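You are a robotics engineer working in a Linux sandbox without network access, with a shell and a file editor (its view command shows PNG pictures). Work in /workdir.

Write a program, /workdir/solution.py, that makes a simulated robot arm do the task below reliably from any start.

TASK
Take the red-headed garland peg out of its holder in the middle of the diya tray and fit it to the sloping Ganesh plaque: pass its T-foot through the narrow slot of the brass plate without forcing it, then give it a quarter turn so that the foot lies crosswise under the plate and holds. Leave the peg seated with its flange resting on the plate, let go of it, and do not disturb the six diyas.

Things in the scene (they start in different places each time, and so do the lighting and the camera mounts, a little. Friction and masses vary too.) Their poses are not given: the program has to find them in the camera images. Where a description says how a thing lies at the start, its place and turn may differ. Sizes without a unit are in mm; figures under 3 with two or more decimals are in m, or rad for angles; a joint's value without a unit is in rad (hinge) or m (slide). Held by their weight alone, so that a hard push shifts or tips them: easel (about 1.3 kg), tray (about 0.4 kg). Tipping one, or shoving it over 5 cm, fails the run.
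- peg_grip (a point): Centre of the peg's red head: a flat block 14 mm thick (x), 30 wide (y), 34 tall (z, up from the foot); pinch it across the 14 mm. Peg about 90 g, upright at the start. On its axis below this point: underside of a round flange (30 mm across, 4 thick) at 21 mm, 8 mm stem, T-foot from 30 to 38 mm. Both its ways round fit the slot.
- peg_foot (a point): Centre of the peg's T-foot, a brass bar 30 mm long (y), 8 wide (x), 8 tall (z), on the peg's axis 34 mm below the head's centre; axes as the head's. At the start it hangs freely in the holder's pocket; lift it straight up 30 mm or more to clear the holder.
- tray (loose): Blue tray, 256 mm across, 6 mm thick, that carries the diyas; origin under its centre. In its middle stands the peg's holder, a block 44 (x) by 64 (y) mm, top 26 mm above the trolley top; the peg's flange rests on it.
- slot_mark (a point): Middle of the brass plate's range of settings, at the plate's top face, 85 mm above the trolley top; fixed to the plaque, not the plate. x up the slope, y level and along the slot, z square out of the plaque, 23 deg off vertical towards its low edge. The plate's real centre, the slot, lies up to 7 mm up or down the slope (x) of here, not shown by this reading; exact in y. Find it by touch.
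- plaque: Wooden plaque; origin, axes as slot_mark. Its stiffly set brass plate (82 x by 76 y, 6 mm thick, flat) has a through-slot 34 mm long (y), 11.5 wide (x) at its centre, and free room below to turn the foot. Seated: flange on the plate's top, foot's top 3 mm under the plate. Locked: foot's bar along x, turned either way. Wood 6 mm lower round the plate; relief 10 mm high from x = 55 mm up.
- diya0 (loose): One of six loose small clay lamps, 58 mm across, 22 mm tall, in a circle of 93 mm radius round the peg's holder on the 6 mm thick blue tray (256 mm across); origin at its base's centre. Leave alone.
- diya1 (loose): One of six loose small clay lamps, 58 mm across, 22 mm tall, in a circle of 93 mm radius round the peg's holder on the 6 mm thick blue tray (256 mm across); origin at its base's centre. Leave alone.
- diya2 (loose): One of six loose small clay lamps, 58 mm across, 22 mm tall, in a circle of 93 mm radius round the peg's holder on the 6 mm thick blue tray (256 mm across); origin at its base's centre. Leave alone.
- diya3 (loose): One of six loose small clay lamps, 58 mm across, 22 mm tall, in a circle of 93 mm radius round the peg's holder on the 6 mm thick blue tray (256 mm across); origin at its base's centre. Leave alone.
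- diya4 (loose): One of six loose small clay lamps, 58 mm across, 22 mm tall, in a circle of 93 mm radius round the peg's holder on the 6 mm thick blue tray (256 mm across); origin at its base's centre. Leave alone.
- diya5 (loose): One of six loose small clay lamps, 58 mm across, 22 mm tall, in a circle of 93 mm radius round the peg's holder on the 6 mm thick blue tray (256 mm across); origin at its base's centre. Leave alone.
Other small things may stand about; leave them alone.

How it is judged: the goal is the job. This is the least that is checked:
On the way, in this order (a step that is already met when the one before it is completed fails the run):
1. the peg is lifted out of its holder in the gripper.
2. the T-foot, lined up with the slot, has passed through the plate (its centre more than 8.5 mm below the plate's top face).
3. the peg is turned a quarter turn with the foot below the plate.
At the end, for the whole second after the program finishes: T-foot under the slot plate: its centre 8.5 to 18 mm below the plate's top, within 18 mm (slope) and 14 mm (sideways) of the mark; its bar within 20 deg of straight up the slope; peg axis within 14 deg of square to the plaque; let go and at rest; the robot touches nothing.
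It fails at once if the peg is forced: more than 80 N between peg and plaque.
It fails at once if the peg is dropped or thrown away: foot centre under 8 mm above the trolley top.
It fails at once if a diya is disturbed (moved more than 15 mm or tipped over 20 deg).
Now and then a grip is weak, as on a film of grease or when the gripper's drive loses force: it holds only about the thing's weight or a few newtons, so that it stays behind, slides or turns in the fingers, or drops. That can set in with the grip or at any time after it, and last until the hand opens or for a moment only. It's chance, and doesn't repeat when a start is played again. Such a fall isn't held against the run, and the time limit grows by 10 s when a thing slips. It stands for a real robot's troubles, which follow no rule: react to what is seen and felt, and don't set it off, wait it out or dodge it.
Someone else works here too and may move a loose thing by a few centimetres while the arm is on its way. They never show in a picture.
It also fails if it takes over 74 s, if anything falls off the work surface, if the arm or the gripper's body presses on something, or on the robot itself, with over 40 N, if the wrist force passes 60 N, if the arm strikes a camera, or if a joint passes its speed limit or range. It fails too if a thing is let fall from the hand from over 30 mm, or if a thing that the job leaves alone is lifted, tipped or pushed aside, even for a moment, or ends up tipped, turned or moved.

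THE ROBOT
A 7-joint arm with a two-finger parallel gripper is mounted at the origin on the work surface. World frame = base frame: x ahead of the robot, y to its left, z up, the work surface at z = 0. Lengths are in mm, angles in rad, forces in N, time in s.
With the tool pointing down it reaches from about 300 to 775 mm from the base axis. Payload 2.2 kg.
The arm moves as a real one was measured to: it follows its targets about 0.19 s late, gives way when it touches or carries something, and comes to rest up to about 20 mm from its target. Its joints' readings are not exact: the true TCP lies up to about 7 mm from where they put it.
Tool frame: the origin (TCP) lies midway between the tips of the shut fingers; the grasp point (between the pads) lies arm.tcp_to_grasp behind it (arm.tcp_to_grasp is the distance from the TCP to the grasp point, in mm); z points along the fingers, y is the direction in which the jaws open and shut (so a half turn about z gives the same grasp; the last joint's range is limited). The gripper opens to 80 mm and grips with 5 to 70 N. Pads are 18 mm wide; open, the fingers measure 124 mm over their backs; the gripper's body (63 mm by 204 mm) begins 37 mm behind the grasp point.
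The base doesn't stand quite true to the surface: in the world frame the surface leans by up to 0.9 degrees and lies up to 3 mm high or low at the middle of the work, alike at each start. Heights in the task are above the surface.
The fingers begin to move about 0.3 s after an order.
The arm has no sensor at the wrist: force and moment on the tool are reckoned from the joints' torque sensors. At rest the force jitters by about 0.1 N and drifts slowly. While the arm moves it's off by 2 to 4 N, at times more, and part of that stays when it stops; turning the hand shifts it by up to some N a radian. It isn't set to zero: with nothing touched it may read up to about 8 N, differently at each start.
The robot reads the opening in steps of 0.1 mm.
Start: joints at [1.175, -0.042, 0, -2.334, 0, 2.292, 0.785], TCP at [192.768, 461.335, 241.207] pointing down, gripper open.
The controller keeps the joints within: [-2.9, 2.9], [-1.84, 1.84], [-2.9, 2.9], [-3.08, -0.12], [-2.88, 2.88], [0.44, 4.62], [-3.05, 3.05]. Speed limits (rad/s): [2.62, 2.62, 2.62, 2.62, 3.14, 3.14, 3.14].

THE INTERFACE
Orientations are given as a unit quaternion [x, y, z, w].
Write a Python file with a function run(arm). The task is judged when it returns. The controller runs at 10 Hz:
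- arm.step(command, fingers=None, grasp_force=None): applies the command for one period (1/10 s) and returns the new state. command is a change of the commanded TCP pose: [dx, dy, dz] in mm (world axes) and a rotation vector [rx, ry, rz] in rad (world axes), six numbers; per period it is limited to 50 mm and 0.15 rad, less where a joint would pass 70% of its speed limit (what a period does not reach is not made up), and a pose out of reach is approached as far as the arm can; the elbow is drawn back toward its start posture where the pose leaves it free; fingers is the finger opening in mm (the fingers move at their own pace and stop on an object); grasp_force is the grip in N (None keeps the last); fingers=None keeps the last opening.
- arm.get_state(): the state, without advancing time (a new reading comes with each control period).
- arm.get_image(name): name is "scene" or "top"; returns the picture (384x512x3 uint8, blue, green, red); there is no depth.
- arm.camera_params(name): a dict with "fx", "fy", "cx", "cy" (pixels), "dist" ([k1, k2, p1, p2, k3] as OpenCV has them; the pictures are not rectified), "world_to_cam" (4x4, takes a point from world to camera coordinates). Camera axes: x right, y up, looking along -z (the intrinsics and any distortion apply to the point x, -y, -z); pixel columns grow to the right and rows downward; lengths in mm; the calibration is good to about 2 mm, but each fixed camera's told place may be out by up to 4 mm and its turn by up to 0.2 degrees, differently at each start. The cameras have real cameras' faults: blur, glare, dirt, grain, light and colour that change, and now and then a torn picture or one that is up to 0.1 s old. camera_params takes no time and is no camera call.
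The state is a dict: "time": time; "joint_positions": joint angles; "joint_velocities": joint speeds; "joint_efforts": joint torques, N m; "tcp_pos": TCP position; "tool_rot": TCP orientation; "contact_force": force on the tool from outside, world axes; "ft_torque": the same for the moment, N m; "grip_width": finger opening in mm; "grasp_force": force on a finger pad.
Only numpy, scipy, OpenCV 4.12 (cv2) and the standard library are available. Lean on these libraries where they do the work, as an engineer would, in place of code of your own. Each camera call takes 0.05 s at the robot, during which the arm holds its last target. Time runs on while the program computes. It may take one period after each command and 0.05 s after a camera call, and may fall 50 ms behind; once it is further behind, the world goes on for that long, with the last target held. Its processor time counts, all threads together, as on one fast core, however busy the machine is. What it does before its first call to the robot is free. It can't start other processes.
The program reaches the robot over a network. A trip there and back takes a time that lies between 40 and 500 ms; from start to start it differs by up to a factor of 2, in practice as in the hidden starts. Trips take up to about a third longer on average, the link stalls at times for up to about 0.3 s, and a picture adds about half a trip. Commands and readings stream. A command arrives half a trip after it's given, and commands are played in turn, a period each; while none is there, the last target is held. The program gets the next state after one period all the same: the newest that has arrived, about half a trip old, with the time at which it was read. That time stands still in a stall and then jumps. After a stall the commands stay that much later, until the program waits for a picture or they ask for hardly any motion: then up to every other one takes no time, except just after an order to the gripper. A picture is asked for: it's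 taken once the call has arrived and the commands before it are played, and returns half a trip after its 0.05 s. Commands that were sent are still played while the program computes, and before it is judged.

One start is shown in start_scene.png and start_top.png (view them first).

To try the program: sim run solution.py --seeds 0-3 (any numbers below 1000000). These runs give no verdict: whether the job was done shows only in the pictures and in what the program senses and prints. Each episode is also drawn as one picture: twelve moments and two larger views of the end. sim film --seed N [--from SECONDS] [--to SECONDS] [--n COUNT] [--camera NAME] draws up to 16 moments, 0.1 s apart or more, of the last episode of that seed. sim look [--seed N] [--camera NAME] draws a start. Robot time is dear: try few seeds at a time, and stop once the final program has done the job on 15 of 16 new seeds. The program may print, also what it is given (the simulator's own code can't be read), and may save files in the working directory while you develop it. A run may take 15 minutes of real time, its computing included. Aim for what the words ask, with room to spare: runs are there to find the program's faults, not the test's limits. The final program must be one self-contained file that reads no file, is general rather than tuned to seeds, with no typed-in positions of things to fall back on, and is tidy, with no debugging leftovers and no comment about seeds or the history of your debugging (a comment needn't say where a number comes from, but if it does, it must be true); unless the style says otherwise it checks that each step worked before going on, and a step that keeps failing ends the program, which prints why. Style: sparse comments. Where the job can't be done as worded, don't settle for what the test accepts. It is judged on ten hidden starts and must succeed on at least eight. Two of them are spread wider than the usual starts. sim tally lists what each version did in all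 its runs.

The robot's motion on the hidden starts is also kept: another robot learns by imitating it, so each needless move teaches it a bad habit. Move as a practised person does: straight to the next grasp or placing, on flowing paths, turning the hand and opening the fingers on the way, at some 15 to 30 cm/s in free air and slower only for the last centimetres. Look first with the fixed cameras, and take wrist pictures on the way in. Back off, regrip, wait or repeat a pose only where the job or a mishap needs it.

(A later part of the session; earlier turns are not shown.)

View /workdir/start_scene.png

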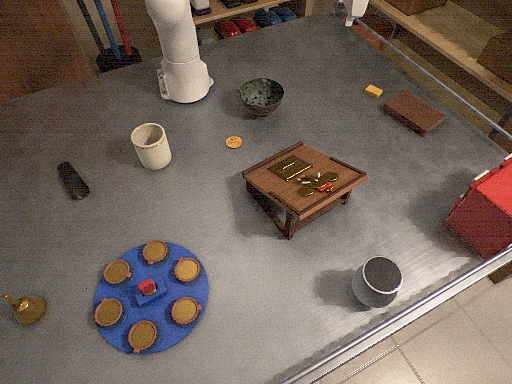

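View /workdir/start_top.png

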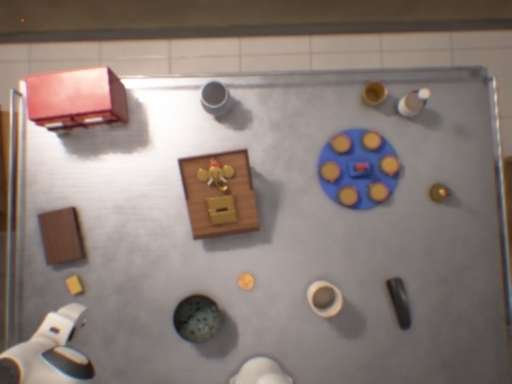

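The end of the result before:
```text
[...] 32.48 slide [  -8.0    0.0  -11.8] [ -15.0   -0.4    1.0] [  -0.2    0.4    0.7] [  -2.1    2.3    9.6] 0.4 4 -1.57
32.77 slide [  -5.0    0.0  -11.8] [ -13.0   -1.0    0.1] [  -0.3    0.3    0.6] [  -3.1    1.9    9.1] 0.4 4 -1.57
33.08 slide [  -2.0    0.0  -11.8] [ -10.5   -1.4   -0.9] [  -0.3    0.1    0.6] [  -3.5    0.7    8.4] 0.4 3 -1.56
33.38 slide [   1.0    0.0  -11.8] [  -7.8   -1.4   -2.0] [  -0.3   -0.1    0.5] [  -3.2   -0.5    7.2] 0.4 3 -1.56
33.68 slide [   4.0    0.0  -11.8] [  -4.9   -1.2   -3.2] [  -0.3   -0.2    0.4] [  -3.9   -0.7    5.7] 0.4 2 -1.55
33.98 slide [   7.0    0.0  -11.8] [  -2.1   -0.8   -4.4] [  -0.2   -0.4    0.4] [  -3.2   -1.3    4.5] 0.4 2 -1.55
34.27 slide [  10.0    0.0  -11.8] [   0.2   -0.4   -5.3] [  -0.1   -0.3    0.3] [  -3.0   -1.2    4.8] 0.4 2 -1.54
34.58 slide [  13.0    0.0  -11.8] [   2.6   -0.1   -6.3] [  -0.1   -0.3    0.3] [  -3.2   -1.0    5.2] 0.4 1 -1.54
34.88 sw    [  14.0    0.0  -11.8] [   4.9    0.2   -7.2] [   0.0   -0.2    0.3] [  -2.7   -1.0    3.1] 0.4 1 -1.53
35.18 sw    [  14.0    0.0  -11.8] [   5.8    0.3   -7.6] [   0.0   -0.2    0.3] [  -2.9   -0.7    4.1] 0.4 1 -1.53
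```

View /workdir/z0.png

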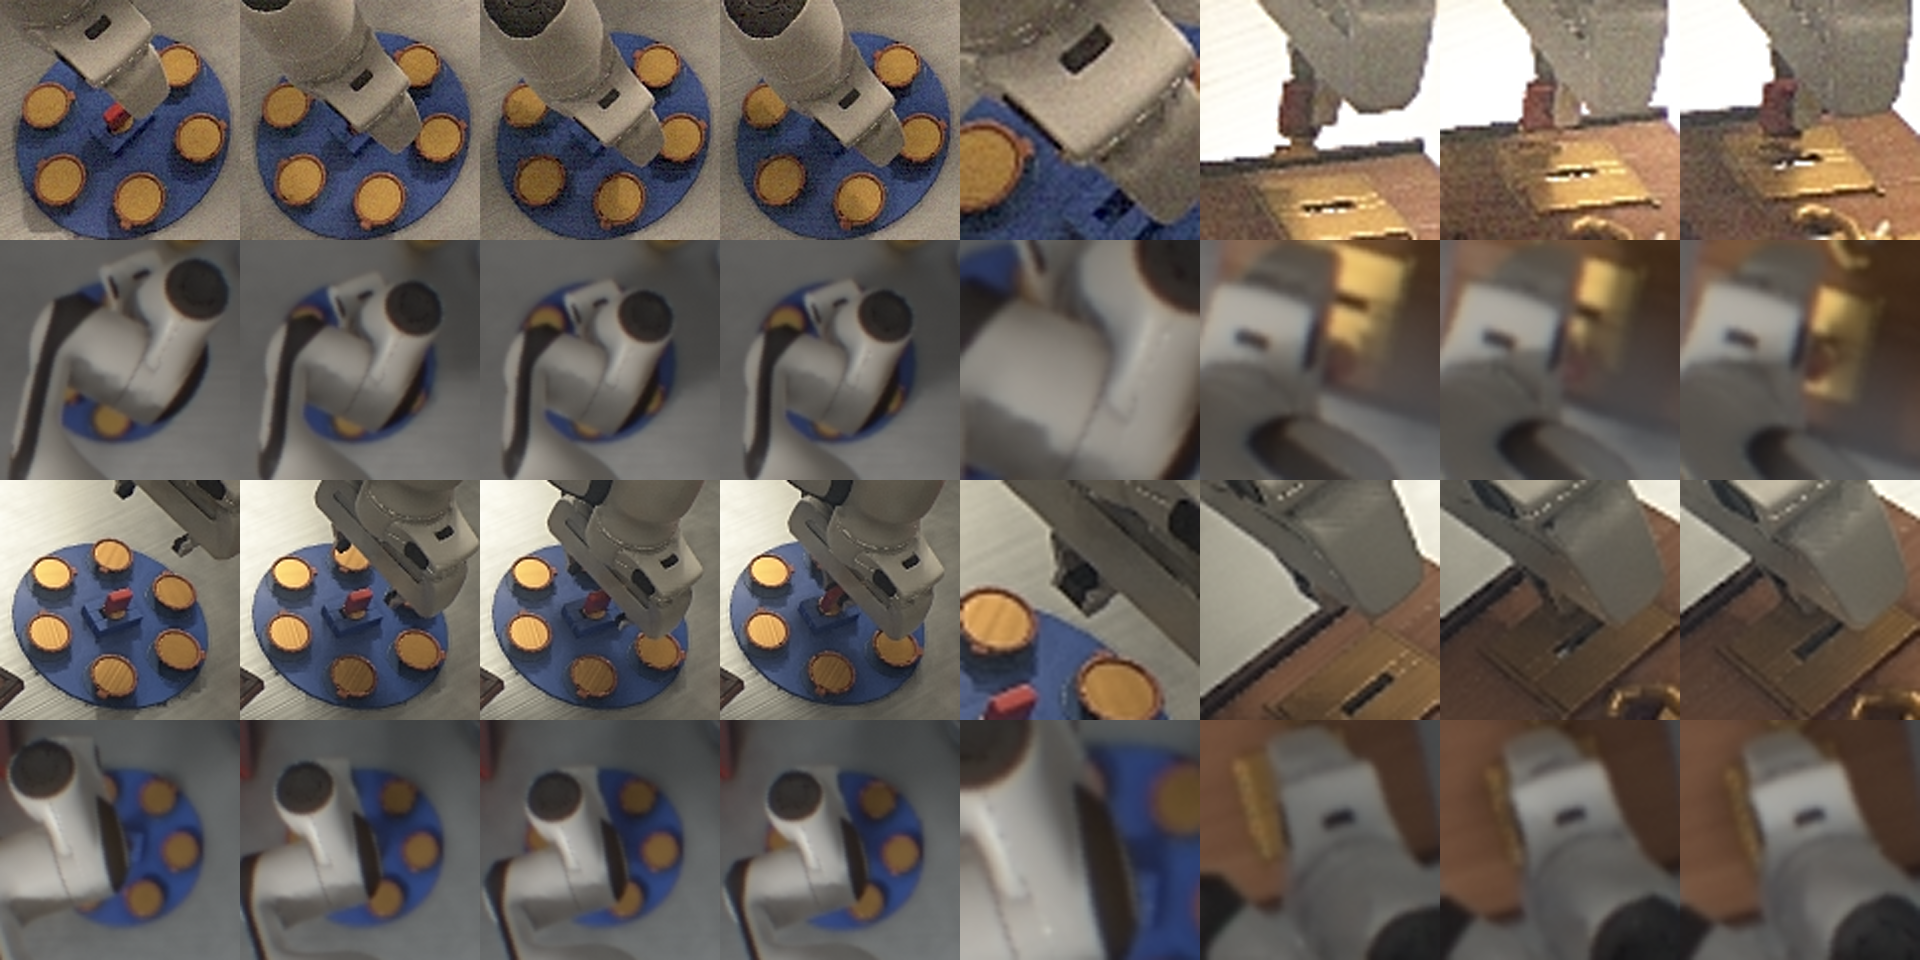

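```bash
cd /workdir; cat > idn.py <<'E'
import pickle,glob,numpy as np
from scipy.spatial.transform import Rotation as Ro
from scipy.optimize import least_squares
np.set_printoptions(precision=4,suppress=True,linewidth=200)
DH=[(0,333,0),(0,0,-1),(0,316,1),(82.5,0,1),(-82.5,384,-1),(0,0,1),(88,0,1)]
def fk(q):
    R=np.eye(3);p=np.zeros(3);Z=[];O=[]
    for (a,d,al),t in zip(DH,q):
        p=p+R[:,0]*a;R=R@Ro.from_euler('XZ',[al*np.pi/2,t]).as_matrix();p=p+R[:,2]*d;Z.append(R[:,2]);O.append(p)
    p=p+R[:,2]*210.4;Z=np.array(Z)
    return p,R@Ro.from_euler('Z',-np.pi/4).as_matrix(),np.r_[np.cross(Z,p-np.array(O)).T,Z.T]
q0=np.array([1.175,-0.042,0,-2.334,0,2.292,0.785])
if __name__=='__main__':
  print(fk(q0)[0])
  for f in sorted(glob.glob('data/e1_*')):
    L=pickle.load(open(f,'rb'))['log']
    for l in L[::8]:
        q=l['joint_positions'];p,R,J=fk(q)
        e=np.r_[l['cp']+[.07,.14,1.12]-l['tcp_pos'],(Ro.from_quat(l['cq'])*Ro.from_quat(l['tool_rot']).inv()).as_rotvec()]
        W=np.diag([1e-3]*3+[1]*3);n=np.linalg.svd(W@J)[2][-1];n*=np.sign(n[0])
        print(f"{l['time']:5.1f} {l['tag']:5} {np.linalg.norm(p-l['tcp_pos']):.2f}",q.round(3),(np.linalg.pinv(J)@e*1000).round(1),(n@(q0-q)).round(3),(n@l['joint_velocities']).round(3))
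E
python3 idn.py
```

```text
[192.7798 461.3647 250.1927]
  0.4 a     8.80 [ 1.175 -0.039  0.    -2.334  0.     2.292  0.785] [-2.2 -5.5 -2.4 -3.8 -0.2 -1.8 -6.9] 0.0 -0.0
  1.2 a     8.80 [ 1.101 -0.117 -0.102 -2.449 -0.013  2.303  0.554] [ -76.5 -149.3  -95.4 -166.   -48.1   46.1 -236.7] -0.003 -0.023
  2.0 a     8.80 [ 0.761 -0.241 -0.476 -2.588 -0.134  2.356 -0.329] [ -70.5   97.  -173.5   95.1  -21.8   16.6 -361.6] 0.117 -0.203
  2.9 a     8.80 [ 0.335  0.267 -0.601 -2.077  0.21   2.311 -1.393] [-155.6  233.4   38.8  274.6  140.6 -110.6 -262.7] -0.386 -0.3
  3.6 aw    8.80 [-0.058  0.61  -0.388 -1.573  0.26   2.14  -1.652] [-11.8  15.6   5.6  43.9  -2.9 -34.7 -21.9] -0.471 -0.187
  4.5 aw    8.80 [-0.15   0.612 -0.277 -1.55   0.195  2.138 -1.652] [  2.7  -2.4  -6.5  18.4  -6.5 -23.7  16. ] -0.276 -0.164
  5.6 b     8.80 [-0.223  0.672 -0.186 -1.556  0.155  2.197 -1.634] [  1.   62.8   1.8 -13.6   7.8  92.   10.2] -0.2 -0.124
  6.4 bw    8.80 [-0.268  0.753 -0.128 -1.559  0.123  2.283 -1.616] [  5.3 -10.6  -6.6  -2.5  -1.3  12.4  16.1] -0.21 -0.085
  7.5 c     8.80 [-0.298  0.757 -0.092 -1.559  0.094  2.293 -1.599] [ 1.5 48.9 -3.2 19.4  2.1 48.9 13.6] -0.147 -0.059
  8.3 cw    8.80 [-0.32   0.83  -0.066 -1.542  0.076  2.35  -1.591] [ 3.7  8.5 -5.7 19.4  0.2  9.4 15.7] -0.187 -0.038
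  9.4 grip  8.80 [-0.331  0.83  -0.053 -1.541  0.062  2.35  -1.582] [ 3.8  7.9 -5.8 17.7  0.  10.  15.6] -0.157 -0.026
 10.3 grip  8.80 [-0.339  0.83  -0.043 -1.54   0.052  2.35  -1.577] [ 3.9  7.6 -6.  17.  -0.2 10.  15.6] -0.136 -0.016
 11.4 lift  8.80 [-0.344  0.82  -0.037 -1.531  0.045  2.346 -1.572] [   6.6 -105.   -10.   -25.7   -4.4  -75.8   17.6] -0.113 -0.012
 12.2 liftw 8.80 [-0.347  0.647 -0.035 -1.527  0.038  2.18  -1.568] [  6.  -19.1  -8.1   2.2  -7.1 -28.2  19.2] 0.117 -0.006
 13.4 tr    8.80 [-0.35   0.644 -0.032 -1.527  0.035  2.175 -1.567] [ 16.5 -37.5  -6.6 -35.9  -4.1   0.4  39.7] 0.129 -0.005
 14.2 tr    8.80 [-0.246  0.493  0.01  -1.799  0.035  2.356 -1.3  ] [ 106.4 -187.6    1.  -296.3   -3.   190.4  217.1] 0.261 -0.014
 15.0 tr    8.80 [ 0.166  0.264  0.006 -2.217 -0.198  2.704 -0.403] [ 172.2  -59.5  -53.2  -78.2 -155.    73.   378.1] 0.42 -0.078
 15.8 dn    8.80 [ 0.562  0.254 -0.092 -2.225 -0.545  2.716  0.418] [ 30.5  14.4 -19.9  35.  -44.2 -33.1  74.5] 0.4 0.064
 16.6 dnw   8.80 [ 0.62   0.346 -0.151 -2.209 -0.605  2.758  0.518] [ 18.3  26.9 -20.6  25.4 -33.4  19.1  43.3] 0.367 0.069
 17.4 dnw   8.80 [ 0.654  0.368 -0.187 -2.2   -0.607  2.774  0.525] [ 10.1   5.5 -10.1  14.  -12.4   8.   24.4] 0.327 0.041
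 18.5 ramp  8.80 [ 0.67   0.368 -0.208 -2.197 -0.605  2.776  0.525] [-4.6  9.9  2.9 24.1  9.2  2.2 -3.1] 0.303 0.025
 19.3 rw    8.80 [ 0.68   0.374 -0.222 -2.187 -0.587  2.776  0.525] [ -6.9   7.2   6.5  19.2   6.2   1.8 -18.5] 0.282 0.033
 20.1 ramp  8.80 [ 0.706  0.378 -0.241 -2.187 -0.583  2.777  0.525] [-1.2 -0.3  2.5  1.8 -0.2 11.5 -3.5] 0.253 0.037
 20.9 ramp  8.80 [ 0.727  0.383 -0.258 -2.187 -0.58   2.781  0.525] [-4.1 -3.4  4.2 -0.7  4.9 11.3 -4.7] 0.229 0.02
 21.7 ramp  8.80 [ 0.74   0.384 -0.262 -2.187 -0.565  2.781  0.525] [-3.9  7.8  6.7 19.5  7.6  1.3 -9.5] 0.214 0.021
 22.5 ramp  8.80 [ 0.751  0.387 -0.268 -2.184 -0.555  2.781  0.525] [ -6.7   4.    3.4  13.8   2.8   4.4 -14. ] 0.201 0.015
 23.3 ramp  8.80 [ 0.755  0.388 -0.281 -2.184 -0.555  2.782  0.525] [ -8.5  -7.9   2.6  -7.7  -2.   15.8 -17.8] 0.19 0.012
 24.1 press 8.80 [ 0.759  0.388 -0.288 -2.186 -0.555  2.785  0.525] [-10.    0.4   5.2  -2.9   0.8  18.7 -19.2] 0.184 0.005
 24.9 press 8.80 [ 0.76   0.402 -0.293 -2.186 -0.555  2.8    0.525] [-11.6   9.1   6.3   6.2   2.6  18.6 -19.4] 0.183 0.011
 25.7 press 8.80 [ 0.762  0.419 -0.301 -2.186 -0.547  2.818  0.522] [-11.7  14.2   6.4  15.7   2.   15.  -20.1] 0.176 0.02
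 26.5 press 8.80 [ 0.767  0.437 -0.31  -2.185 -0.537  2.836  0.515] [-11.2  19.5   6.1  24.6   1.2  12.  -19.1] 0.165 0.024
 27.3 press 8.80 [ 0.774  0.446 -0.319 -2.182 -0.524  2.847  0.506] [-13.4  33.9   4.9  30.1   0.5  17.2 -17.6] 0.149 0.021
 28.1 pw    8.80 [ 0.782  0.45  -0.327 -2.18  -0.509  2.855  0.496] [-15.   48.4   3.5  35.4  -0.6  21.1 -15.7] 0.131 0.03
 29.5 slide 8.80 [ 0.793  0.457 -0.338 -2.175 -0.488  2.861  0.479] [-20.   44.9   6.9  36.6   3.1  13.9 -22.6] 0.105 0.033
 30.1 slide 8.80 [ 0.793  0.466 -0.342 -2.162 -0.468  2.861  0.457] [-27.6  39.5  10.7  39.2   7.7   6.3 -31.8] 0.085 0.031
 31.1 slide 8.80 [ 0.793  0.477 -0.346 -2.147 -0.446  2.861  0.432] [-34.   33.6  14.4  39.8  11.9  -1.3 -38.8] 0.063 0.028
 31.8 slide 8.80 [ 0.786  0.482 -0.346 -2.132 -0.431  2.861  0.41 ] [-37.9  32.4  18.5  41.4  16.  -10.1 -43.3] 0.05 0.018
 32.7 sw    8.80 [ 0.775  0.487 -0.346 -2.115 -0.415  2.861  0.385] [-34.2  30.8  20.   37.7  16.9 -16.7 -39.5] 0.037 0.015
  0.4 a     8.80 [ 1.175 -0.039  0.    -2.334  0.     2.292  0.785] [-1.7 -1.4 -1.9  1.2 -0.1 -2.5 -5. ] 0.0 -0.0
  1.2 a     8.80 [ 1.121 -0.032 -0.071 -2.335  0.     2.292  0.626] [ -52.2   17.3  -57.4    6.7   -6.1   18.9 -168.5] -0.008 -0.025
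  2.0 a     8.80 [ 0.904  0.091 -0.203 -2.225  0.012  2.311  0.111] [ -82.9  122.2  -51.6  137.1   50.3  -14.8 -245.2] 0.001 -0.102
  2.8 a     8.80 [ 0.61   0.414 -0.22  -1.821  0.089  2.24  -0.394] [ -81.2  130.9   13.   198.3   45.8  -85.4 -142.6] -0.129 -0.1
  3.6 aw    8.80 [ 0.441  0.63  -0.154 -1.494  0.094  2.128 -0.553] [-11.7  16.4   9.1  44.3   7.1 -38.6 -26.4] -0.146 -0.069
  4.4 aw    8.80 [ 0.409  0.633 -0.113 -1.484  0.085  2.124 -0.553] [ -4.1  11.   -0.1  33.9  -6.4 -34.1 -14.2] -0.089 -0.059
  5.5 b     8.80 [ 0.382  0.716 -0.08  -1.483  0.071  2.184 -0.553] [ -2.7  57.6   2.2  -3.6  -0.4  74.2 -10.5] -0.09 -0.043
  6.3 bw    8.80 [ 0.367  0.791 -0.06  -1.483  0.06   2.256 -0.553] [-0.2 -7.1 -1.8  2.9 -2.9  5.9 -2.9] -0.108 -0.026
  7.4 c     8.80 [ 0.356  0.799 -0.047 -1.483  0.05   2.266 -0.553] [-1.4 51.8 -1.2 26.2 -0.8 40.4 -0.2] -0.091 -0.021
  8.2 cw    8.80 [ 0.348  0.875 -0.039 -1.461  0.044  2.32  -0.553] [ 0.1  9.9 -2.2 22.4 -1.1  2.5  2.7] -0.12 -0.01
  9.3 grip  8.80 [ 0.343  0.875 -0.034 -1.46   0.04   2.32  -0.553] [ 0.8  9.8 -2.9 21.4 -1.   2.7  5.1] -0.11 -0.008
 10.1 grip  8.80 [ 0.34   0.878 -0.03  -1.455  0.036  2.322 -0.553] [ 1.7  7.2 -3.2 16.2 -0.8  0.1  7. ] -0.104 -0.003
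 11.2 lift  8.80 [ 0.339  0.862 -0.028 -1.449  0.035  2.316 -0.553] [  3.6 -99.   -6.8 -24.6  -3.9 -79.8   9.4] -0.093 -0.003
 12.0 liftw 8.80 [ 0.337  0.694 -0.028 -1.445  0.032  2.152 -0.553] [  4.2 -14.9  -6.6   3.7  -6.5 -33.   12.5] 0.021 -0.001
 13.1 tr    8.80 [ 0.337  0.691 -0.028 -1.445  0.03   2.148 -0.553] [ -2.1 -29.1  -7.2 -26.9  -6.1  -7.6   1.4] 0.024 -0.003
 13.9 tr    8.80 [ 0.244  0.572 -0.028 -1.667  0.021  2.313 -0.654] [ -60.7 -158.4   -3.6 -257.    -0.   166.1 -122.5] 0.08 -0.04
 14.7 tr    8.80 [-0.03   0.345 -0.005 -2.094  0.145  2.676 -1.121] [-110.4  -83.3   42.4 -127.    91.8  106.7 -205.2] 0.128 0.028
 15.5 dn    8.80 [-0.336  0.283  0.125 -2.216  0.445  2.792 -1.652] [-23.9 -28.5  23.3 -33.   39.3  30.5 -61.7] 0.226 -0.039
 16.3 dnw   8.80 [-0.388  0.347  0.186 -2.243  0.506  2.886 -1.737] [-22.2  17.5  26.    1.6  28.9  38.9 -45.8] -0.093 -0.071
 17.1 dnw   8.80 [-0.419  0.366  0.219 -2.243  0.506  2.906 -1.742] [-12.3  -0.1  13.1   0.1   9.4  22.  -27.7] -0.17 -0.03
 18.2 ramp  8.80 [-0.43   0.366  0.232 -2.242  0.498  2.907 -1.742] [ 4.7  5.4 -3.1 16.6 -7.1 11.7 -0.2] -0.165 -0.021
 19.0 rw    8.80 [-0.435  0.366  0.238 -2.235  0.476  2.907 -1.739] [ 6.3  8.2 -5.  15.9 -1.2  8.7 12.9] -0.164 -0.035
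 19.8 ramp  8.80 [-0.461  0.371  0.259 -2.235  0.47   2.907 -1.736] [-0.7 -0.8  1.8 -6.   5.4 23.7 -1.7] -0.155 -0.038
 20.6 ramp  8.80 [-0.484  0.374  0.278 -2.238  0.466  2.91  -1.736] [  5.3  -5.   -0.8 -11.    1.2  27.2   3.1] -0.155 -0.019
 21.4 ramp  8.80 [-0.487  0.374  0.29  -2.247  0.46   2.921 -1.733] [ 10.8 -12.2  -3.2 -17.4   2.6  27.5  15. ] -0.183 -0.023
 22.2 ramp  8.80 [-0.49   0.374  0.299 -2.252  0.452  2.928 -1.722] [  5.  -10.5  -4.8 -11.    1.5  21.1   9.6] -0.196 -0.019
 23.0 ramp  8.80 [-0.506  0.374  0.303 -2.252  0.441  2.928 -1.722] [ 2.5 -1.9 -4.1  2.7  0.3 12.4  6.4] -0.19 -0.02
 23.8 press 8.80 [-0.514  0.374  0.307 -2.252  0.434  2.928 -1.722] [ 7.5  7.4 -4.   6.5  0.3 18.2 10.8] -0.187 -0.005
 24.6 press 8.80 [-0.514  0.389  0.309 -2.252  0.422  2.937 -1.714] [ 7.2 16.7 -2.9 17.4  1.9 22.3  9.9] -0.256 -0.02
 25.4 press 8.80 [-0.515  0.412  0.311 -2.243  0.407  2.952 -1.704] [ 5.7 18.1 -1.3 19.7  3.4 21.7  8.2] -0.357 -0.024
 26.2 press 8.80 [-0.517  0.436  0.315 -2.232  0.389  2.965 -1.691] [ 4.3 18.2  0.2 19.6  4.7 21.7  6.8] -0.452 -0.028
 27.0 press 8.80 [-0.518  0.46   0.317 -2.22   0.369  2.977 -1.677] [ 3.  18.4  1.7 19.8  5.6 22.   5.8] -0.538 -0.03
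 27.8 press 8.80 [-0.519  0.485  0.319 -2.208  0.347  2.99  -1.661] [ 1.6 18.5  3.1 19.7  6.4 22.   4.8] -0.616 -0.031
 28.6 press 8.80 [-0.519  0.51   0.32  -2.195  0.325  3.002 -1.645] [ 0.2 18.4  4.5 19.5  6.9 22.   4. ] -0.686 -0.032
 29.4 press 8.80 [-0.52   0.523  0.321 -2.188  0.304  3.008 -1.629] [ 1.3 29.7  4.8 25.8  6.7 27.1  3.4] -0.715 -0.031
 30.2 press 8.80 [-0.521  0.53   0.321 -2.183  0.283  3.017 -1.612] [ 2.1 47.5  4.4 33.6  5.7 28.7  1.8] -0.743 -0.03
 31.0 pw    8.80 [-0.521  0.537  0.322 -2.175  0.266  3.023 -1.597] [-1.8 47.2  7.  28.9  6.6 26.4 -0.5] -0.757 -0.026
 32.1 slide 8.80 [-0.523  0.545  0.324 -2.164  0.248  3.023 -1.58 ] [12.5 43.1 -3.2 38.2  2.3 11.7  9.9] -0.752 -0.027
 32.9 slide 8.80 [-0.523  0.557  0.325 -2.146  0.233  3.023 -1.565] [ 24.9  34.4 -12.8  40.9  -1.5  -3.1  18.6] -0.752 -0.016
 33.7 slide 8.80 [-0.517  0.572  0.325 -2.124  0.226  3.023 -1.551] [ 33.4  23.9 -22.5  40.8  -5.7 -18.5  24.3] -0.757 -0.011
 34.5 slide 8.80 [-0.504  0.583  0.319 -2.102  0.221  3.012 -1.539] [ 36.4  17.1 -26.8  41.1  -7.9 -23.7  27.1] -0.73 0.001
 35.3 sw    8.80 [-0.493  0.589  0.312 -2.087  0.219  3.003 -1.532] [ 29.6  12.4 -22.6  32.6  -6.5 -18.9  23.2] -0.708 0.0
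```

```bash
cd /workdir; sed -i 's/210.4/219.2/' idn.py; cat > id2.py <<'E'
from idn import *
def qc(L,g):
    q=q0.copy();out=[];W=np.r_[[1e-3]*3,[1]*3]
    dR=Ro.from_matrix(fk(q0)[1]).inv()*Ro.from_quat(L[0]['tool_rot'])
    for l in L:
        for it in range(3):
            p,R,J=fk(q);J=J*W[:,None];Ji=np.linalg.pinv(J)
            e=np.r_[l['cp']+[.07,.14,1.12]-p,(Ro.from_quat(l['cq'])*dR.inv()*Ro.from_matrix(R).inv()).as_rotvec()]*W
            q=q+Ji@e+(g*(np.eye(7)-Ji@J)@(q0-q) if it==0 else 0)
        out.append(q)
    return np.array(out)
for f in sorted(glob.glob('data/e1_*')):
    L=pickle.load(open(f,'rb'))['log'];Q=np.array([l['joint_positions'] for l in L]);V=np.gradient(Q,axis=0)*10
    tags=np.array([l['tag'] for l in L])
    best=min((np.abs(qc(L,g)[:-2]-Q[2:])[:,[0,2]].mean(),g) for g in(.03,.04,.045,.05,.055,.06,.07,.08));print(best)
    E=(qc(L,best[1])-Q)*1000
    free=np.arange(len(L))<np.where(tags=='press')[0][0]+25
    for j in range(7):
        m=free&(abs(V[:,j])>.006)&(abs(V[:,j])<.3)
        X=np.c_[np.sign(V[m,j]),V[m,j],np.ones(m.sum()),np.gradient(V[:,j])[m]*10]
        r=least_squares(lambda c:X@c-E[m,j],np.zeros(4),loss='soft_l1',f_scale=2)
        print(j+1,m.sum(),r.x.round(1),np.median(abs(r.fun)).round(1))
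    for i in range(135,280,6):print(tags[i],E[i].round(1),(V[i]*1000).round())
E
python3 id2.py
```

```text
(np.float64(0.07483977580314088), 0.04)
1 141 [61.9 21.7 73.4 31. ] 22.3
2 105 [ 28.  263.  -10.   48.9] 7.2
3 188 [ 50.  -95.5 -80.1 -18.7] 24.5
4 76 [  6.1 434.2   2.2  42.9] 8.1
5 144 [ 45.9 105.8  63.7  30.6] 19.5
6 103 [ 34.  220.1  -5.3  37.9] 10.7
7 78 [ 47.4  15.3 -42.6  30.9] 14.5
tr [ 229.2   18.5 -201.1   32.1   36.4  -19.8   49.9] [ 283.    2.  -75.   50. -177.  -49.  514.]
dn [ 192.2   79.1 -196.    16.1   63.1   80.    -8.3] [  64.  165.  -83.   12. -107.   86.  138.]
dnw [ 170.3   17.1 -167.4    3.1  100.9   39.9  -54. ] [ 41.   8. -41.  14.  -0.   4.   0.]
dnw [ 160.3   18.5 -156.7    0.5  111.1   40.   -61.1] [ 60.   0. -60.  -0.  -0.   6.  -0.]
ramp [ 145.2   22.4 -143.7   10.5  129.9   33.7  -84.2] [  8.  -0. -18.  11.   8.  -0.  -0.]
rw [ 138.7   21.6 -136.3    8.7  128.5   30.8 -100.2] [ 10.   8. -17.  14.  23.   0.  -0.]
ramp [ 137.9   18.6 -133.     0.3  120.2   35.   -95.4] [ 32.   4. -25.   0.   5.  -0.   0.]
ramp [ 133.2   11.8 -128.2  -12.5  113.    40.3  -81.2] [ 35.   8. -25.   0.   0.   6.   0.]
rw [ 122.6    8.1 -120.2  -14.8  112.4   39.4  -80.6] [ 14.   2. -15.   0.   8.   3.   0.]
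ramp [ 117.6   16.4 -111.7    0.8  112.9   30.7  -81.6] [18.  2. -4.  0. 21. -0. -0.]
rw [ 110.7   21.  -107.6   10.6  107.5   25.2  -82.5] [15.  7. -5.  8. 17.  0.  0.]
ramp [ 105.    14.8 -106.2    0.8  101.4   29.9  -84. ] [  9.   0. -14.  -0.   1.   0.  -0.]
ramp [ 101.7    5.7 -104.2  -15.3   95.6   38.2  -85.9] [  4.   2. -17.   0.  -0.   5.  -0.]
rw [100.    4.  -99.1 -16.5  95.5  36.6 -86.8] [ 6. -0. -6. -1.  0.  1.  0.]
press [ 94.   15.4 -94.8  -9.8  99.4  41.5 -88.8] [  1.  32. -12.   0.   0.  34.   0.]
press [ 89.5  21.7 -90.3  -3.  102.9  41.  -91. ] [ 3. 23. -9. -0.  5. 23.  0.]
press [ 83.2  25.7 -83.8   4.1 102.   38.1 -91.3] [  4.  23. -11.  -0.  12.  24.  -7.]
press [ 76.2  29.  -76.4  11.5  99.   34.4 -89.2] [  6.  22. -11.  -1.  14.  23.  -9.]
press [ 68.2  32.5 -68.8  15.7  94.9  32.5 -86.1] [ 11.  10. -11.   7.  16.  12. -11.]
press [ 58.1  46.7 -61.9  22.4  90.3  36.6 -82.1] [  9.   4.  -9.   1.  15.  10. -11.]
pw [ 48.5  58.1 -54.8  28.1  83.5  38.2 -76.4] [ 11.   5. -11.   2.  21.  11. -15.]
slide [ 36.1  52.3 -42.3  25.8  69.5  30.3 -67.3] [ 37.  11. -36.   5.  47.   6. -34.]
slide [ 22.8  49.  -33.5  31.3  63.7  22.9 -68.4] [ -0.  15.  -5.  20.  31.   0. -33.]
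slide [  9.6  42.7 -23.3  32.8  55.2  15.6 -65.6] [ -0.  21.  -8.  27.  37.   0. -42.]
slide [ -3.6  38.6 -13.5  36.7  50.9   7.8 -66.8] [ -0.  12.  -5.  21.  27.  -0. -31.]
(np.float64(0.0741860063904685), 0.03)
1 127 [109.4 251.5 139.5 101.6] 18.0
2 104 [ 24.2 271.2 -11.4  41.1] 10.4
3 141 [ 17.7 -62.6 -49.4  19.8] 16.0
4 77 [  9.6 394.1  -0.6  43.1] 6.0
5 137 [ 27.1 237.1  38.3   5.6] 26.8
6 108 [ 32.5 179.6 -13.   33.9] 8.4
7 59 [ 70.6 165.9  -3.8   2.8] 38.7
tr [  52.2  -36.   -62.4  -29.7  116.6   13.5 -137.2] [-251.  -22.  124.  -41.  237.   35. -412.]
dn [  80.2   50.3  -66.4    7.1  147.9   54.4 -144.8] [ -57.  121.   89.  -49.  100.  175. -121.]
dnw [  86.5   -5.   -78.5   11.8  120.6    0.  -109.5] [-37.   3.  39.  -0.   0.  12.   1.]
dnw [ 80.4  -4.4 -73.9   9.5  99.5   2.5 -94.5] [-51.   0.  49.  -0.  -0.   4.   0.]
ramp [ 78.    0.9 -72.1  22.2  68.9  -2.9 -60.4] [ -3.  -0.   5.   1. -33.   0.  -0.]
rw [ 65.    4.8 -60.   23.3  58.1  -4.8 -33.3] [ -4.   0.   6.  10. -24.  -0.   2.]
ramp [ 48.1   3.  -44.7  12.9  55.4   3.6 -33.2] [-33.   5.  28.  -0.  -4.   0.   1.]
ramp [ 37.2  -4.8 -32.9  -4.2  49.5  16.4 -36.8] [-37.   7.  30.  -0.   0.  -0.   0.]
rw [ 31.3  -6.1 -26.1  -5.8  33.9  18.7 -24.6] [-13.   0.  13.  -2. -11.   2.  -0.]
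ramp [ 21.8 -10.5 -13.1 -13.9  19.   23.8  -1.5] [ -0.   0.  15. -14.  -5.  17.   1.]
rw [  5.6 -12.6  -1.4 -15.1   3.   22.3  11. ] [ -0.   0.  13. -11. -11.  13.  19.]
ramp [-14.4  -7.8  11.7 -10.2 -14.3  20.2  18.8] [-17.   0.   6.   0. -13.   0.   2.]
ramp [-29.4   0.1  24.7  -1.1 -30.4  15.9  28. ] [-20.  -0.   4.   0. -13.   0.  -0.]
rw [-41.3   3.2  38.8  -1.1 -47.2  17.5  43.3] [-5. -0.  6. -0. -5.  0.  0.]
press [-55.7  19.7  52.4   5.5 -72.2  30.3  63.3] [ -0.  20.   1.  -0. -16.   6.   9.]
press [ -75.5   27.4   68.8   11.5 -103.4   31.7   86.3] [ -0.  24.   3.   4. -18.  20.  13.]
press [ -97.3   32.    85.9   10.5 -142.9   34.4  116. ] [ -2.  32.   4.  15. -22.  18.  14.]
press [-119.1   36.1  101.8    8.4 -189.2   36.4  151.1] [ -2.  31.   4.  14. -23.  16.  16.]
press [-139.6   41.2  115.6    7.2 -240.8   37.8  190.7] [ -2.  31.   3.  15. -25.  16.  18.]
press [-157.9   46.1  126.7    6.7 -294.6   37.9  232.3] [ -1.  31.   3.  15. -26.  16.  19.]
press [-173.4   51.   134.9    7.2 -348.2   36.9  274.1] [ -1.  29.   2.  15. -26.  15.  19.]
press [-186.1   55.6  140.3    8.7 -399.3   34.6  314.2] [  0.  27.   1.  14. -24.  12.  17.]
press [-195.6   59.8  143.4   11.  -446.4   31.6  351.4] [  0.  29.   0.  16. -26.  13.  19.]
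press [-200.7   77.4  144.    21.9 -489.5   33.6  385. ] [ -1.   4.  -1.   0. -27.  10.  23.]
press [-204.4   93.6  142.9   31.6 -526.7   29.2  413.1] [  0.  14.   1.  14. -25.  11.  21.]
```

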